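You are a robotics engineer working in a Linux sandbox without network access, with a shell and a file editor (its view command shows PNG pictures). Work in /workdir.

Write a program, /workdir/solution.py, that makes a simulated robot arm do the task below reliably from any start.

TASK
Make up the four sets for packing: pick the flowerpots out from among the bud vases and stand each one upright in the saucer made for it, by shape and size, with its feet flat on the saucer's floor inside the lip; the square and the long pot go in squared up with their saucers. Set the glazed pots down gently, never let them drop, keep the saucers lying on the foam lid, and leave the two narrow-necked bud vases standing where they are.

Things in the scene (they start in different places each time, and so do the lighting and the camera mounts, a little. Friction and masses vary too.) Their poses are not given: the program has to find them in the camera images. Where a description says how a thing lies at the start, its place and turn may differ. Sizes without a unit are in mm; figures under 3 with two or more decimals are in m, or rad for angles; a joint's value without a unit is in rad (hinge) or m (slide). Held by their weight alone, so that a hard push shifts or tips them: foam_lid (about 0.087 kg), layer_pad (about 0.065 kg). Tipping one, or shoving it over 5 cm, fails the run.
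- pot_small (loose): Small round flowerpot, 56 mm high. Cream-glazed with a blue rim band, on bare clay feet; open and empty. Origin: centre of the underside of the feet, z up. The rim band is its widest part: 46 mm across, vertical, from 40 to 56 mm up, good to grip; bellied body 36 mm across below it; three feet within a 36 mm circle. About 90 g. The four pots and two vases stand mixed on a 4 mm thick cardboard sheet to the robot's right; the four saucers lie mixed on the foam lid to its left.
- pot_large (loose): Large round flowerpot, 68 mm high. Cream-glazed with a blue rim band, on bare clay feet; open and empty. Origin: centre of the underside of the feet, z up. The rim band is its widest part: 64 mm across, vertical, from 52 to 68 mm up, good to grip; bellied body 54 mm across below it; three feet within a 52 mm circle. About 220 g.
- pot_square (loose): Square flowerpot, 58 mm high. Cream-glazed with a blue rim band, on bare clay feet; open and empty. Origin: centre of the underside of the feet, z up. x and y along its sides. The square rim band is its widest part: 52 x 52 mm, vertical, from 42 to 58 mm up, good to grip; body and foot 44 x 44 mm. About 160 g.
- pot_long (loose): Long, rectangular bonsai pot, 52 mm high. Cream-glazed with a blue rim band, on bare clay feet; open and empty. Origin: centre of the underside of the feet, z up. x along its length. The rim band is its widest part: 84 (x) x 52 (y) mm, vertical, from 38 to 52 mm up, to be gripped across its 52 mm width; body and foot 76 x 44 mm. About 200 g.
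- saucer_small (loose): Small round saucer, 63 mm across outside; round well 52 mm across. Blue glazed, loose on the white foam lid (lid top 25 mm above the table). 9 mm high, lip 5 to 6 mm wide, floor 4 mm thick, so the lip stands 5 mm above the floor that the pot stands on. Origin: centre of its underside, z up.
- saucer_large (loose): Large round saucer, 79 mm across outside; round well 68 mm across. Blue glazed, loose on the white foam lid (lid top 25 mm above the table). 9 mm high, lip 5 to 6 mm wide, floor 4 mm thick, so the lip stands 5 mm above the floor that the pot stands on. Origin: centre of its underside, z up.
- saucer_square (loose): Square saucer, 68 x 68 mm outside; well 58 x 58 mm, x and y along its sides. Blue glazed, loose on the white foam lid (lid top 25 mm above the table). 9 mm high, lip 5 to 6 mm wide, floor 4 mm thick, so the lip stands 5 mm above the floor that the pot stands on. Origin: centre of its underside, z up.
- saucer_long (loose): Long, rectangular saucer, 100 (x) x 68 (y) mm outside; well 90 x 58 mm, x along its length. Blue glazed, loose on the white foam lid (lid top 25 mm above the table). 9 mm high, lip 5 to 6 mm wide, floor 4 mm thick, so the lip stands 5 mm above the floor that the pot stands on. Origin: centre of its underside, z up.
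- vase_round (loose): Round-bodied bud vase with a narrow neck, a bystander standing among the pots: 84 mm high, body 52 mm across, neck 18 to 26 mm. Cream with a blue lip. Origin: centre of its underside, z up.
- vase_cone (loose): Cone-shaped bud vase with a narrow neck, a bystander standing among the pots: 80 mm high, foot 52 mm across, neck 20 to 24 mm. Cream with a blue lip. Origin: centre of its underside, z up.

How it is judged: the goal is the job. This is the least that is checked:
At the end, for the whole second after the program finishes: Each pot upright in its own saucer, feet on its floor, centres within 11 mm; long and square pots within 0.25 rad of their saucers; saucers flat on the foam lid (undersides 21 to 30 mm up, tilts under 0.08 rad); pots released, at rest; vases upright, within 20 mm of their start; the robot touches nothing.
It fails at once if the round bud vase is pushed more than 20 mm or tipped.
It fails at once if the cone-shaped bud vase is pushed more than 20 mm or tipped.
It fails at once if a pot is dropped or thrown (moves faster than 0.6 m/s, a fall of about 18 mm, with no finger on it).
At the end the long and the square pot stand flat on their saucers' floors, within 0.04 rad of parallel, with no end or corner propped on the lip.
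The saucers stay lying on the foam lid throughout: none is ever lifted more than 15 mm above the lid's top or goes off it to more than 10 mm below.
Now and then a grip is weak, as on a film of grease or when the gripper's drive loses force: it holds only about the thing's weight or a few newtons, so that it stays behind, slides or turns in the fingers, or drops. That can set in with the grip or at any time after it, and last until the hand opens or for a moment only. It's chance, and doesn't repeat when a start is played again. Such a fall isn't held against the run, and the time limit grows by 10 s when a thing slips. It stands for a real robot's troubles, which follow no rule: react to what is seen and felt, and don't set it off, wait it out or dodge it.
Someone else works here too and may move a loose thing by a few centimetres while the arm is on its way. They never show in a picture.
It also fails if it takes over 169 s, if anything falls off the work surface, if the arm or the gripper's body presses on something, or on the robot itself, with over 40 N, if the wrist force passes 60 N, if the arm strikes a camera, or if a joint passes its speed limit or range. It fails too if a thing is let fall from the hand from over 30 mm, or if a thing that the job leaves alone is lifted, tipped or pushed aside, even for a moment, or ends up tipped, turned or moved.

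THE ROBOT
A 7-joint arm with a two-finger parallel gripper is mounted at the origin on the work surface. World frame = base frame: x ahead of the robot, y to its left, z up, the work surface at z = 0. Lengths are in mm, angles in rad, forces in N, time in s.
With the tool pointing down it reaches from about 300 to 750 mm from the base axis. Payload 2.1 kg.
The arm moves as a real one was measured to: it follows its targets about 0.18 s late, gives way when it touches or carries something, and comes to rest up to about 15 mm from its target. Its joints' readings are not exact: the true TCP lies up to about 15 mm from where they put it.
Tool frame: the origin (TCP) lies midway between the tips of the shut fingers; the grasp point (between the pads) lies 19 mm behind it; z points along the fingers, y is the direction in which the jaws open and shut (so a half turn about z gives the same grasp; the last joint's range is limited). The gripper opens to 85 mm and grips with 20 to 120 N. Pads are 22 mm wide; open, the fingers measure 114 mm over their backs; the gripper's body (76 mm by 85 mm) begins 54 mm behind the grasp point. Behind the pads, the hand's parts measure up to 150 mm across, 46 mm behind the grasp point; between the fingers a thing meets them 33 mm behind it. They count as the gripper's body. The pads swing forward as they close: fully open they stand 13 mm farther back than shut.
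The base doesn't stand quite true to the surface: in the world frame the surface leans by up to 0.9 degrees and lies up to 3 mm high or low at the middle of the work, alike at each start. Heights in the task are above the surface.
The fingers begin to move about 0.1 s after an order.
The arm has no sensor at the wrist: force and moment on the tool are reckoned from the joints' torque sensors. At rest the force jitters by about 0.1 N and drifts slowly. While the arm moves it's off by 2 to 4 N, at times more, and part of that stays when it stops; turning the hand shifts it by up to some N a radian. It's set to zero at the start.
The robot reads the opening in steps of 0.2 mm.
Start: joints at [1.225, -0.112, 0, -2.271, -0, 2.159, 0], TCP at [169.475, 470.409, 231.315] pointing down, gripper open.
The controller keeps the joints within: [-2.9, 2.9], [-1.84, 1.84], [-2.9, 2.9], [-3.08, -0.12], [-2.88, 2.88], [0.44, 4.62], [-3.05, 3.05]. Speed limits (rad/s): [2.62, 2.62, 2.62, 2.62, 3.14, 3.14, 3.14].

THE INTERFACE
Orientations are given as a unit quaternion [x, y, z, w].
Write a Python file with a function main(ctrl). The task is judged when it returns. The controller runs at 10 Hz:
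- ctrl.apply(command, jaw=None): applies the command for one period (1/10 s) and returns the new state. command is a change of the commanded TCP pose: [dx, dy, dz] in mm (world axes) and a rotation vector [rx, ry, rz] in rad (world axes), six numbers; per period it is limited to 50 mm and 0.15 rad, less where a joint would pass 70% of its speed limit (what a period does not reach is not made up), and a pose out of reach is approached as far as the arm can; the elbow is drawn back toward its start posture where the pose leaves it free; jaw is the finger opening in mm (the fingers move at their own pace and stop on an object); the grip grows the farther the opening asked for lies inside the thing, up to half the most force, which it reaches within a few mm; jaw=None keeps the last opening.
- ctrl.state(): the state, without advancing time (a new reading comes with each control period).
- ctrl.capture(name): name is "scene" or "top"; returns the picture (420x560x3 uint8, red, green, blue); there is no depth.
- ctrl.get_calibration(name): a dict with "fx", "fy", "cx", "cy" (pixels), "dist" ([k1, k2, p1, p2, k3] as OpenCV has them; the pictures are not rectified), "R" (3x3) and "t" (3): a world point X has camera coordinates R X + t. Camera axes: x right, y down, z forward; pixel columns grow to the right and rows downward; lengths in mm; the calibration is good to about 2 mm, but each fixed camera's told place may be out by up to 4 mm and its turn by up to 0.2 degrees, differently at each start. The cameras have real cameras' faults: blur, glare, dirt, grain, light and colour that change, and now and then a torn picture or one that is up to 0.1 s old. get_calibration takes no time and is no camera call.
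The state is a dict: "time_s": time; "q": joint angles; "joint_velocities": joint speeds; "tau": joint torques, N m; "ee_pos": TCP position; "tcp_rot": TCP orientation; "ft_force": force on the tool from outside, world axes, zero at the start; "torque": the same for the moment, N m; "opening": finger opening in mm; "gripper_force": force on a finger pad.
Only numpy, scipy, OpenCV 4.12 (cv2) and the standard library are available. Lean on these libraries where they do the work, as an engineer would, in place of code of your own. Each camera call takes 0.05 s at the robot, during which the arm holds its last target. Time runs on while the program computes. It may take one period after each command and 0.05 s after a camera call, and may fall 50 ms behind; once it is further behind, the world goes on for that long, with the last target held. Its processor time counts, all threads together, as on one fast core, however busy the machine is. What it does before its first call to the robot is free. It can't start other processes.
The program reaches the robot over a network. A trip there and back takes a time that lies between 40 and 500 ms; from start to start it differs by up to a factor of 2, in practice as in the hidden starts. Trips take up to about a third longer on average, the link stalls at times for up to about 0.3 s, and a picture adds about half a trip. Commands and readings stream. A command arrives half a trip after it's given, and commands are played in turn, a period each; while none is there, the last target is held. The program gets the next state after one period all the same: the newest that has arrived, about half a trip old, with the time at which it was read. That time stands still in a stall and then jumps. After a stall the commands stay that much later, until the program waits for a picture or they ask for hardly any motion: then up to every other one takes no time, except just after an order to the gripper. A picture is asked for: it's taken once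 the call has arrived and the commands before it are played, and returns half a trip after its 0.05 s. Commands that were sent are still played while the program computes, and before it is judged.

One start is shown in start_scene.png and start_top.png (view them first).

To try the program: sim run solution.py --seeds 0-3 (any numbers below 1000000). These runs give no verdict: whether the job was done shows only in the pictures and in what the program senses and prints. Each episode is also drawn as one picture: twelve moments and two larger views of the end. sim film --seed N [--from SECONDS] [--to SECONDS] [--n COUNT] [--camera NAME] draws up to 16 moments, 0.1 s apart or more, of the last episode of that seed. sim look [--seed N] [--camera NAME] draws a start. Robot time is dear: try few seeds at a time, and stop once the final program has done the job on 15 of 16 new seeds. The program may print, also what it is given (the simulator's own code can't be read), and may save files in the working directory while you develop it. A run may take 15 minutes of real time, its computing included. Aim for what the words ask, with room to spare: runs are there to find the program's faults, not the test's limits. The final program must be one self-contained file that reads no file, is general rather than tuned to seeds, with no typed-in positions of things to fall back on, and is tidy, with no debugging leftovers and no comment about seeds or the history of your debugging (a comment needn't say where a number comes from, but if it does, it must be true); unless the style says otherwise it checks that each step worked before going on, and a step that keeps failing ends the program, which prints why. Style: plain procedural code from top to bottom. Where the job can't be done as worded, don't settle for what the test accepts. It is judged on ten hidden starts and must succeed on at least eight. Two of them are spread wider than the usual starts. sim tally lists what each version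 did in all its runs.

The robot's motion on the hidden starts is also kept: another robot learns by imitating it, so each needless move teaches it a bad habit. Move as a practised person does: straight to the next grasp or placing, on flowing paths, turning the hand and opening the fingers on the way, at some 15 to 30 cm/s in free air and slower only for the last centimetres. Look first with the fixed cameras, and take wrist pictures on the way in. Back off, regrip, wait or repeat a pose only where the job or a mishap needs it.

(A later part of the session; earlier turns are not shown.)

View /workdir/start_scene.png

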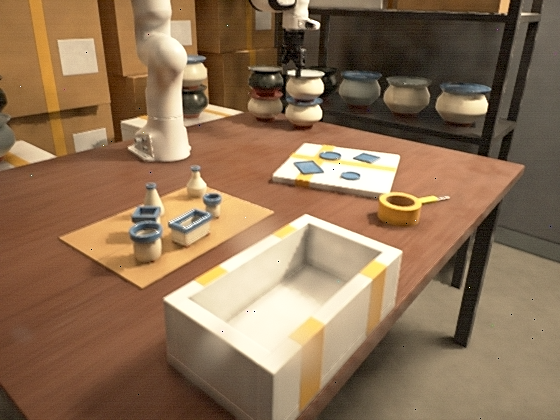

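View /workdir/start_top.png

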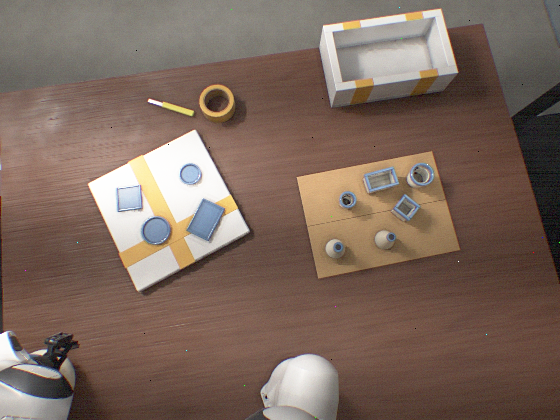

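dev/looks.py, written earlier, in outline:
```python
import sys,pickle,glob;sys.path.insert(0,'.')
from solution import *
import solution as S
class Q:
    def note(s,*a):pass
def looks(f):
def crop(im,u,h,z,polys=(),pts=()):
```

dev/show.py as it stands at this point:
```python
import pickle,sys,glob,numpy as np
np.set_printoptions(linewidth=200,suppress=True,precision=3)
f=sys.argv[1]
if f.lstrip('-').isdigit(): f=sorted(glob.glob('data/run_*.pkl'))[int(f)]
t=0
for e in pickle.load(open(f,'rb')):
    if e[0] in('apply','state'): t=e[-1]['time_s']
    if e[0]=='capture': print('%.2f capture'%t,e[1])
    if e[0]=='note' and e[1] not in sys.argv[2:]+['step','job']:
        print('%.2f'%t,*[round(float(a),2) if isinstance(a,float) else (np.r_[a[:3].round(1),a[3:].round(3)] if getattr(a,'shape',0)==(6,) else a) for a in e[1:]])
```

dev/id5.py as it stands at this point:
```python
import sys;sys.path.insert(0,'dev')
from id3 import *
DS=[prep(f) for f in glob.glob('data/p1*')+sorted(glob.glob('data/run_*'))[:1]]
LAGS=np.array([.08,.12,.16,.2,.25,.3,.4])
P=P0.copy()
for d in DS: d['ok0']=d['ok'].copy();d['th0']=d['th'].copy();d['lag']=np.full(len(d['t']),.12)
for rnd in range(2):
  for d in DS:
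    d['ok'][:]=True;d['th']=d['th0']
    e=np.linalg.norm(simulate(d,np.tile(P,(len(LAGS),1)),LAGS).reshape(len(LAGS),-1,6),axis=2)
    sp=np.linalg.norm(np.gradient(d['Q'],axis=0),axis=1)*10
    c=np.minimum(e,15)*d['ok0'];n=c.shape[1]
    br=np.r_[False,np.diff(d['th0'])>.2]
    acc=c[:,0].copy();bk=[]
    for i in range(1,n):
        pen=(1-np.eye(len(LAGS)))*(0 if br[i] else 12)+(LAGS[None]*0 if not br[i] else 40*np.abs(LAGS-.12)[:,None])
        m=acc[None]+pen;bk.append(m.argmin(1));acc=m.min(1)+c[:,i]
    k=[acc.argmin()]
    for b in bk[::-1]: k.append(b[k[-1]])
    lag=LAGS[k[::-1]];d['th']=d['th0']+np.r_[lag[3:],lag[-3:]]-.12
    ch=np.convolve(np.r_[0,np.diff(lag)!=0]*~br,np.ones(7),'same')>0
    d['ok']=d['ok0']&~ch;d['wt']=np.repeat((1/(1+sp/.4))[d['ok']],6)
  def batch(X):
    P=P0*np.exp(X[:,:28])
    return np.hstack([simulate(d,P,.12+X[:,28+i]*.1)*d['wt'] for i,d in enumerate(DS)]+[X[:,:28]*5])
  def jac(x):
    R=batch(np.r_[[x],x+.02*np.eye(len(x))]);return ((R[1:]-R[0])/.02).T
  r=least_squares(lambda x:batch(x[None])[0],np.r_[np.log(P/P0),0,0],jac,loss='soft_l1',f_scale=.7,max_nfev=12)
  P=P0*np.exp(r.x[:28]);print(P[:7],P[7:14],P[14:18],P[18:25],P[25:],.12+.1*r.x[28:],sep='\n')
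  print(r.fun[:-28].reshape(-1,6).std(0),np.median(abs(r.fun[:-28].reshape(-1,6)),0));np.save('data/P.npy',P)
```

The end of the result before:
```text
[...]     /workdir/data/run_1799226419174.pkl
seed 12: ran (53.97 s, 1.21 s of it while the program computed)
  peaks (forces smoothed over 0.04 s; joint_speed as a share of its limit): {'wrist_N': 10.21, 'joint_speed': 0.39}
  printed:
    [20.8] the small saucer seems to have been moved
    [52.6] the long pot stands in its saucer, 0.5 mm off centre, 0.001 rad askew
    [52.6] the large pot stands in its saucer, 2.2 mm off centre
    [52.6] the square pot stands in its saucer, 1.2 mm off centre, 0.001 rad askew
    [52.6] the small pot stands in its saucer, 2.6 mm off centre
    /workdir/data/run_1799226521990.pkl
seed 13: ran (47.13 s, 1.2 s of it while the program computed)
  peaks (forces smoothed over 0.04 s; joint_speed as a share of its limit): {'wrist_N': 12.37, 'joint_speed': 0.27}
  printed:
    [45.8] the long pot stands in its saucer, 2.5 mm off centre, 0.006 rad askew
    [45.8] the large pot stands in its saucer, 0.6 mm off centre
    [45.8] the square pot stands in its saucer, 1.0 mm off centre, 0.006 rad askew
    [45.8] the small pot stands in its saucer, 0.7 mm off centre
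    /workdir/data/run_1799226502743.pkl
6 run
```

```bash
cd /workdir; cat > dev/trace.py <<'E'
import sys;sys.path.insert(0,'dev')
from looks import *
L=pickle.load(open(sys.argv[1],'rb'));a,b=map(float,sys.argv[2:4]);t=0;T=None
for e in L:
    if e[0] in('apply','state'):
        s=e[-1];t=s['time_s']
        if T is None:T=frames(s['q'])[-1]
        if e[0]=='apply':T=nudged(T,e[1])
        if a<t<b and e[0]=='apply': print('%.2f'%t,'cmd',T[:3,3].round(1),'pos',s['ee_pos'].round(1),'F',s['ft_force'].round(1),'jaw',e[2],round(s['opening'],1),round(s['gripper_force'],1))
    elif a<t<b and e[0]=='note' and e[1]!='job': print('     ',*e[1:])
    elif a<t<b and e[0]=='capture':print('   capture',e[1])
E
python3 dev/trace.py data/run_1799226416749.pkl 26.8 28.6;echo; python3 dev/trace.py data/run_1799226419174.pkl 22.3 25; python3 dev/trace.py data/run_1799226419174.pkl 29 32; echo; python3 dev/trace.py data/run_1799226521990.pkl 20.2 21;python3 dev/show.py data/run_1799226521990.pkl | grep "small saucer"; python3 dev/show.py data/run_1799226384657.pkl | grep "long\|hand\|touch\|down" | head -30
```

```text
26.88 cmd [461.7 -85.5  55.1] pos [464.3 -85.   80.8] F [-0.3 -0.4  0.2] jaw None 77.9 0.0
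26.97 cmd [461.9 -85.5  47.6] pos [463.6 -84.9  78.5] F [-0.6 -0.3  0.3] jaw None 77.9 0.0
27.07 cmd [462.  -85.4  41.4] pos [462.8 -85.2  73.5] F [-1.1 -0.2  0.6] jaw None 77.9 0.0
27.18 cmd [461.9 -85.4  37.4] pos [462.2 -85.6  64.8] F [-0.2  0.1  1.2] jaw None 77.9 0.0
27.26 cmd [463.  -85.5  36.7] pos [462.1 -85.5  58.5] F [-0.3 -0.2  0.8] jaw None 77.9 0.0
27.38 cmd [464.2 -85.7  37.6] pos [461.7 -85.2  48.9] F [-0.8 -0.5  0.6] jaw None 77.9 0.0
27.48 cmd [465.  -85.8  37.7] pos [461.1 -85.1  41.9] F [-0.3  0.3  0.1] jaw None 77.9 0.0
      down False 0 [ 2.963 -0.096 -0.344  0.004 -0.003  0.004]
27.58 cmd [465.  -85.8  37.7] pos [460.7 -85.   38.2] F [-0.3  0.2  0.2] jaw 38 77.9 0.0
27.68 cmd [465.  -85.8  37.7] pos [460.4 -85.   37.3] F [-0.4  0.3  0.3] jaw 38 77.9 0.0
27.77 cmd [465.  -85.8  37.7] pos [460.5 -84.9  37.3] F [-0.1  0.1  0.4] jaw 38 77.9 0.0
27.88 cmd [465.  -85.8  37.7] pos [460.6 -84.9  37.3] F [-0.1  0.   0.3] jaw 38 64.2 0.0
27.93 cmd [465.  -85.8  37.7] pos [460.9 -84.9  37.4] F [ 1.7 -0.4  1.4] jaw 38 56.8 1.2
27.93 cmd [465.  -85.8  37.7] pos [460.9 -84.9  37.4] F [ 1.7 -0.4  1.4] jaw 38 56.8 1.2
      close
      print no firm grip on the square pot: 57 mm, 1 N
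28.18 cmd [465.  -85.8  37.7] pos [462.2 -85.2  38.1] F [-0.3  0.3  2.3] jaw 78.0 51.1 63.5
28.26 cmd [465.  -85.8  37.7] pos [462.2 -85.2  38.2] F [-0.3  0.1  2.4] jaw 78.0 51.1 63.5
28.38 cmd [465.  -85.8  37.7] pos [462.2 -85.2  38.1] F [-0.4  0.2  2.6] jaw 78.0 51.1 63.5
28.47 cmd [465.  -85.8  37.7] pos [462.2 -85.2  38.1] F [-0.5  0.2  3.2] jaw 78.0 51.1 63.5
28.54 cmd [465.  -85.8  37.7] pos [462.2 -85.2  38.1] F [-0.5  0.4  3.4] jaw 78.0 51.1 63.5

22.45 cmd [597.8 295.8  97.3] pos [573.6 235.9 102. ] F [ 1.1 -0.5 -1.3] jaw None 50.8 69.7
22.55 cmd [598.1 298.8  97.3] pos [577.8 259.3 100.3] F [-0.3 -0.9 -2. ] jaw None 50.8 69.7
22.66 cmd [598.1 298.9  97.2] pos [581.6 280.3  98.3] F [ 0.  -0.5 -1.6] jaw None 50.8 69.7
22.74 cmd [597.6 298.8  97.3] pos [583.8 291.7  96.8] F [-0.   0.3 -0.5] jaw None 50.8 69.7
22.86 cmd [596.9 298.7  97.8] pos [587.  299.5  95. ] F [ 0.4 -0.1 -1.2] jaw None 50.8 69.7
   capture top
   capture scene
      hand top [-0.325  0.929]
      hand scene [ 0.037 -0.632]
      meas top large pot (1, 1) [ 0.84  0.44  1.24 -0.05]
      meas top square pot (1, 1) [ 0.97  1.    0.1  -0.11]
      meas top small pot (1, 1) [ 0.99  1.    0.05 -0.04]
      meas top long saucer (1, 1) None
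      meas top large saucer (1, 1) None
      meas top square saucer (1, 1) None
      meas top small saucer (1, 1) [ 0.99  0.47 -0.29  0.18]
      meas top first vase (1, 1) [ 0.99  1.   -0.1  -0.04]
      meas top second vase (1, 1) [0.96 1.   0.04 0.08]
      meas scene long pot (0.6, 0.6) [0.9  0.49 0.21 1.69]
      meas scene long pot (1.5, 3) [0.9  0.49 0.21 1.69]
      meas scene long saucer (0.6, 0.6) [ 0.88  0.78 -0.3   0.12]
      meas scene long saucer (9, 4) [ 0.9   0.82 -0.12  0.19]
23.43 cmd [598.  298.6  95.3] pos [592.9 294.6  93.2] F [-0.  -0.5 -1.4] jaw None 50.8 69.7
23.53 cmd [598.9 299.7  91. ] pos [592.8 294.9  93.2] F [-0.1 -0.6 -1.3] jaw None 50.8 69.7
23.63 cmd [599.2 300.6  86.3] pos [592.9 294.4  92.9] F [ 0.2 -0.3 -1.2] jaw None 50.8 69.7
23.73 cmd [599.  300.5  81.5] pos [592.8 293.7  91.8] F [ 0.1 -0.3 -1. ] jaw None 50.8 69.7
23.83 cmd [597.7 299.9  77.2] pos [592.6 293.7  89.3] F [-0.1 -0.8 -0.9] jaw None 50.8 69.7
23.93 cmd [596.7 299.5  74.3] pos [592.6 294.2  85.2] F [-0.4 -0.6 -0.9] jaw None 50.8 69.7
24.03 cmd [595.9 299.2  73.6] pos [592.7 294.7  80.2] F [-0.2 -0.8 -0.7] jaw None 50.8 69.7
24.13 cmd [595.6 299.5  71.2] pos [592.6 294.9  75.5] F [-0.1 -0.6 -0.9] jaw None 50.8 69.7
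24.23 cmd [595.3 299.6  69.2] pos [592.6 295.   72.4] F [ 0.1 -0.3 -0.8] jaw None 50.8 69.7
24.33 cmd [595.1 299.8  67.1] pos [592.6 295.2  70.5] F [-0.3 -0.4 -0.7] jaw None 50.8 69.7
24.43 cmd [595.1 300.1  65.1] pos [592.7 295.5  69.4] F [-1.7 -1.2  3.6] jaw None 50.8 70.2
24.52 cmd [595.2 300.3  63.1] pos [593.  295.8  69.4] F [-1.3 -1.   3.3] jaw None 50.8 70.3
      touch True 9.121039981432443 [-0.639  0.94  -5.742  0.     0.002  0.004]
      print the long pot stopped 6 mm above its saucer's floor
24.62 cmd [594.  299.5  67. ] pos [593.3 296.   69.3] F [-1.9 -1.5  5.1] jaw None 50.8 70.4
24.73 cmd [592.  298.5  73.1] pos [593.5 296.2  69.3] F [-2.5 -1.7  6.3] jaw None 50.8 70.6
24.83 cmd [588.  298.2  80.8] pos [593.6 296.2  69.4] F [-1.7 -1.4  3.6] jaw None 50.8 70.4
24.93 cmd [582.3 301.   91.4] pos [593.6 296.2  69.5] F [-0.6 -1.2  0.3] jaw None 50.8 69.9
29.02 cmd [598.3 301.7  88.3] pos [594.3 291.6  92.2] F [-1.2 -0.4  0. ] jaw None 50.8 69.7
29.12 cmd [598.  303.3  83.8] pos [593.9 292.4  92. ] F [-1.  -0.5 -0.1] jaw None 50.8 69.7
29.23 cmd [597.7 303.6  79.5] pos [593.4 293.7  90.8] F [-1.  -0.5  0.3] jaw None 50.8 69.7
29.32 cmd [596.9 302.5  76. ] pos [592.9 295.2  87.6] F [-1.  -0.7  0.9] jaw None 50.8 69.7
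29.43 cmd [596.3 301.9  74.1] pos [592.4 296.4  83.1] F [-1.  -0.7  0.7] jaw None 50.8 69.7
29.52 cmd [595.7 301.3  71.9] pos [592.2 296.8  78.6] F [-0.7 -1.   0.6] jaw None 50.8 69.7
29.61 cmd [595.3 300.8  69.8] pos [592.2 296.8  74.8] F [-1.  -0.8  0.4] jaw None 50.8 69.7
29.72 cmd [595.3 300.7  67.7] pos [592.2 296.8  71.7] F [-1.  -0.8  0.1] jaw None 50.8 69.7
29.82 cmd [595.3 300.7  65.7] pos [592.3 296.8  69.7] F [-1.2 -1.2  2. ] jaw None 50.8 69.9
29.93 cmd [595.4 300.8  63.7] pos [592.8 297.   69.6] F [-1.  -0.8  1.2] jaw None 50.8 69.9
30.02 cmd [595.6 300.9  61.7] pos [593.  297.1  69.6] F [-1.7 -1.   2.7] jaw None 50.8 70.0
30.11 cmd [595.8 301.   59.7] pos [593.1 297.2  69.6] F [-2.1 -1.1  3.9] jaw None 50.8 70.1
      touch True 9.061130522791643 [-0.823  0.369 -5.545  0.002  0.004 -0.001]
30.23 cmd [593.2 297.1  69.6] pos [593.3 297.2  69.5] F [-2.6 -1.4  4.8] jaw None 50.8 70.2
30.32 cmd [593.2 297.1  69.6] pos [593.4 297.3  69.5] F [-2.6 -1.4  5.3] jaw 70 50.8 70.3
30.42 cmd [593.2 297.1  69.6] pos [593.4 297.3  69.5] F [-2.4 -1.1  4.3] jaw 70 50.8 70.3
30.52 cmd [593.2 297.1  69.6] pos [593.3 297.3  69.5] F [-1.  -0.7  2.2] jaw 70 61.5 0.0
      plan square pot namespace(cost=np.float64(0.48733976624902237), pick=np.float64(-0.030793314364088775), place=np.float64(-0.10874869216448313), jaw=np.float64(78.0))
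30.62 cmd [594.9 298.   70.7] pos [593.4 297.3  69.5] F [-0.9 -0.8  1.9] jaw None 69.9 0.0
30.73 cmd [593.9 297.3  76. ] pos [593.4 297.3  69.5] F [-1.  -0.6  1.6] jaw None 69.9 0.0
30.82 cmd [593.2 296.8  83.7] pos [593.4 297.2  69.5] F [-1.2 -0.5  1.6] jaw None 69.9 0.0
30.93 cmd [589.2 293.6  93.7] pos [593.7 296.9  69.7] F [-1.1 -0.7  1.3] jaw None 69.9 0.0
31.01 cmd [586.2 286.9 104.4] pos [593.8 296.8  71.4] F [-0.8 -0.8  0.6] jaw None 69.9 0.0
31.12 cmd [582.2 275.  112.7] pos [593.5 296.6  77.3] F [-0.6 -0.3 -0.3] jaw None 69.9 0.0
31.22 cmd [577.9 257.5 116. ] pos [593.7 295.   87.1] F [-0.9  0.2 -0.7] jaw None 69.9 0.0
31.32 cmd [571.8 234.8 116.4] pos [594.8 288.8  99.9] F [-0.5  0.9  0.2] jaw None 69.9 0.0
31.42 cmd [564.8 209.5 115.4] pos [595.  277.9 108.7] F [0.3 2.1 0.7] jaw None 69.9 0.0
31.52 cmd [557.5 184.  114.2] pos [591.4 258.9 113.7] F [0.3 1.8 1. ] jaw None 69.9 0.0
31.62 cmd [550.2 158.7 112.8] pos [585.9 232.5 114.6] F [0.7 0.5 0.7] jaw 78.0 69.9 0.0
31.72 cmd [542.7 133.4 111.3] pos [580.4 207.6 113. ] F [0.9 1.8 1.5] jaw 78.0 69.9 0.0
31.80 cmd [535.2 108.1 109.5] pos [574.6 184.5 110.8] F [ 1.2 -0.2  0.6] jaw 78.0 77.3 0.0
31.91 cmd [527.7  82.8 107.6] pos [566.2 155.1 108.2] F [-0.3  0.1  1.3] jaw 78.0 77.9 0.0

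20.24 cmd [424.  259.9  99. ] pos [417.8 254.6  99.6] F [ 0.5  2.4 -0.1] jaw None 44.2 61.1
20.34 cmd [424.1 259.9  98.9] pos [418.2 257.8  98.6] F [ 0.4  1.7 -0.2] jaw None 44.2 61.1
   capture top
   capture scene
      hand top [-1.027  0.163]
      hand scene [-0.02   0.411]
      meas top long pot (1, 1) [ 0.97  1.   -0.01  0.01]
      meas top large pot (1, 1) None
      meas top square pot (1, 1) [ 0.96  1.   -0.05 -0.06]
      meas top long saucer (1, 1) [ 0.97  0.59 -0.32 -0.05]
      meas top large saucer (1, 1) None
      meas top square saucer (1, 1) [0.97 0.54 0.02 0.18]
      meas top small saucer (1, 1) None
      meas top first vase (1, 1) [ 0.99  1.   -0.01 -0.02]
      meas top second vase (1, 1) [ 0.82  1.   -0.01  0.01]
      meas scene small pot (0.6, 0.6) None
      meas scene small pot (1.5, 3) [0.95 0.38 2.16 0.74]
      meas scene small saucer (0.6, 0.6) [ 0.94  1.   -1.84  0.09]
      meas scene small saucer (9, 4) [ 0.96  1.   -1.96  0.09]
      print the small saucer seems to have been moved
20.91 cmd [423.2 258.8 101.8] pos [420.9 255.   97.1] F [-0.1  2.7 -0.8] jaw None 44.2 61.1
0.13 search small saucer 0.95 [410. 258.] 0.0
0.13 meas top small saucer (1, 1) [ 0.97  1.    0.25 -0.22]
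1.24 meas scene small saucer (0.7, 0.7) [ 0.93  1.   -2.21  0.02]
5.19 meas top small saucer (1, 1) [ 0.97  1.    0.03 -0.12]
10.28 meas top small saucer (1, 1) [ 0.97  1.   -0.11 -0.05]
16.03 meas top small saucer (1, 1) [ 0.96  1.    0.03 -0.05]
20.76 meas top small saucer (1, 1) None
20.76 meas scene small saucer (0.6, 0.6) [ 0.94  1.   -1.84  0.09]
20.76 meas scene small saucer (9, 4) [ 0.96  1.   -1.96  0.09]
20.76 print the small saucer seems to have been moved
22.63 meas top small saucer (1, 1) [ 0.97  1.   -0.1  -0.05]
24.53 meas top small saucer (1, 1) None
30.02 meas top small saucer (1, 1) [ 0.96  0.64  0.09 -0.13]
36.01 meas top small saucer (1, 1) [ 0.97  0.62 -0.05 -0.28]
43.12 meas top small saucer (1, 1) [ 0.97  0.62  0.04 -0.23]
48.38 meas top small saucer (1, 1) None
52.62 meas top small saucer (1, 1) [ 0.97  0.62  0.   -0.26]
0.17 search long pot 0.89 [ 528. -320.] 2.95
0.17 meas top long pot (1, 1) [ 0.92  1.   -0.4   0.47]
0.17 meas top long pot (1, 1) [ 0.94  1.   -0.41  0.45]
0.17 search long saucer 0.85 [368. 374.] 0.98
0.17 meas top long saucer (1, 1) [ 0.91  1.   -0.31  0.04]
0.17 meas top long saucer (1, 1) [ 0.92  1.   -0.31  0.04]
1.00 meas scene long saucer (1.8, 1.8) [ 0.86  1.   -1.61 -1.38]
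1.00 meas scene long pot (0.7, 0.7) [0.96 1.   0.41 0.05]
1.00 hand scene [0.698 0.235]
1.00 plan long pot namespace(cost=np.float64(1.1956493614913137), pick=np.float64(-0.25033134638951837), place=np.float64(0.9947116497581556), jaw=np.float64(78.0))
5.76 hand top [-1.188  0.261]
5.76 hand scene [ 0.666 -0.358]
5.76 meas top long pot (1, 1) None
5.76 meas top long saucer (1, 1) [ 0.95  1.    0.05 -0.03]
5.76 meas scene long pot (0.6, 0.6) [ 0.97  0.9  -0.    0.05]
5.76 meas scene long pot (9, 4) [ 0.97  0.9  -0.    0.05]
6.85 down False 0 [ 2.1   -2.2    0.     0.006 -0.007 -0.002]
11.71 hand top [-0.633  0.076]
11.71 hand scene [ 0.084 -0.775]
11.71 meas top long saucer (1, 1) [ 0.89  0.37 -0.23  0.01]
11.71 meas scene long pot (0.6, 0.6) [ 0.9   0.42  0.71 -0.4 ]
11.71 meas scene long pot (1.5, 3) [ 0.9   0.42  0.71 -0.4 ]
11.71 meas scene long saucer (0.6, 0.6) [ 0.82  0.76  0.91 -0.24]
11.71 meas scene long saucer (9, 4) [ 0.85  0.76  0.85 -0.26]
13.34 touch True 9.58 [-2.    -0.3   -0.1   -0.001  0.003  0.002]
17.62 hand top [0.766 0.088]
17.62 hand scene [-0.036 -1.035]
17.62 meas top long pot (1, 1) [ 0.72  1.    0.52 -0.74]
17.62 meas top long saucer (1, 1) [ 0.93  0.57  0.33 -0.24]
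18.62 down False 0 [ 0.6    0.6   -0.     0.004 -0.005  0.006]
```

```bash
cd /workdir; export OMP_NUM_THREADS=1; cat > dev/feat.py <<'E'
import sys;sys.path.insert(0,'dev')
from looks import *
from scipy.optimize import least_squares
F=sorted(glob.glob('data/run_*'))[2:]
RES={}
for f in F:
    L=pickle.load(open(f,'rb'));job=looks(f)[0][0]
    caps=[(e[1],e[2],L[i+1][1]) for i,e in enumerate(L) if e[0]=='capture']
    im,s=next((im,s) for n,im,s in caps if n=='scene');im2,s2=caps[0][1:]
    p=develop('scene',im);p.q,p.opening=s['q'],85.;draw_shapes(job,p);I=im.astype(np.float32);ce=p.colour_edges
    for name,w in dict(warm=(1,0,-1),red=(1,0,0),mix=(1,0,-.5),mix2=(1,0,-.75),grey=(.33,.33,.33)).items():
        p.colour_edges=gradient(I@np.float32(w))
        for role,ts in(('pot',job.things[:4]),('saucer',job.things[4:8])):
            r=[measure_thing(job,p,t,(.8,.8)) for t in ts];r=np.array([np.r_[a.shift,a.score] for a in r if a and a.share>.7])
            if len(r)>2: RES.setdefault((role,name),[]).append(np.c_[(r[:,:2]-r[:,:2].mean(0))*np.sqrt(len(r)/(len(r)-1)),r])
for k in sorted(RES): r=np.vstack(RES[k]);print(k,'scatter',r[:,:2].std(0),'max',abs(r[:,:2]).max(0),'mean',r[:,2:].mean(0))
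E
python3 dev/feat.py
python3 - <<'E'
s=open('dev/id5.py').read()
s=s.replace("sorted(glob.glob('data/run_*'))[:1]","[sorted(glob.glob('data/run_*'))[i] for i in (0,2,4,7,8,11)]").replace("P=P0.copy()","P=np.load('data/P.npy')").replace("np.log(P/P0),0,0]","np.log(P/P0),np.zeros(len(DS))]").replace("range(2)","range(1)").replace("max_nfev=12","max_nfev=8").replace("'data/P.npy',P","'data/P2.npy',P").replace("X[:,:28]*5","X[:,:28]*8")
open('dev/id5.py','w').write(s)
E
time python3 dev/id5.py
```

```text
('pot', 'grey') scatter [0.595 0.292] max [2.379 0.753] mean [0.152 2.03  0.769]
('pot', 'mix') scatter [0.366 0.258] max [1.682 0.695] mean [0.002 1.5   0.929]
('pot', 'mix2') scatter [0.223 0.312] max [0.607 0.992] mean [0.009 1.    0.949]
('pot', 'red') scatter [0.529 0.277] max [2.388 0.713] mean [0.128 1.835 0.868]
('pot', 'warm') scatter [0.235 0.218] max [0.812 0.559] mean [0.005 0.248 0.956]
('saucer', 'grey') scatter [0.418 0.157] max [1.153 0.354] mean [0.049 0.96  0.938]
('saucer', 'mix') scatter [0.224 0.107] max [0.517 0.328] mean [0.061 0.822 0.96 ]
('saucer', 'mix2') scatter [0.278 0.143] max [0.757 0.357] mean [0.092 0.7   0.951]
('saucer', 'red') scatter [0.338 0.125] max [0.906 0.294] mean [0.051 0.91  0.96 ]
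('saucer', 'warm') scatter [0.666 0.225] max [1.963 0.502] mean [-0.061  0.35   0.92 ]
[122.641  41.556 234.626  24.094  67.689  50.144   4.226]
[19.233  8.264 36.331  6.842  9.708  6.806  0.703]
[257.959   8.05   21.423   1.242]
[0.939 0.94  0.638 1.268 1.853 0.82  0.293]
[0.306 0.092 0.932]
[0.11  0.112 0.108 0.12  0.111 0.116 0.113]
[0.694 1.131 1.068 0.534 0.45  0.565] [0.491 0.597 0.564 0.325 0.242 0.527]

real	1m32.901s
user	1m32.209s
sys	0m0.336s
```

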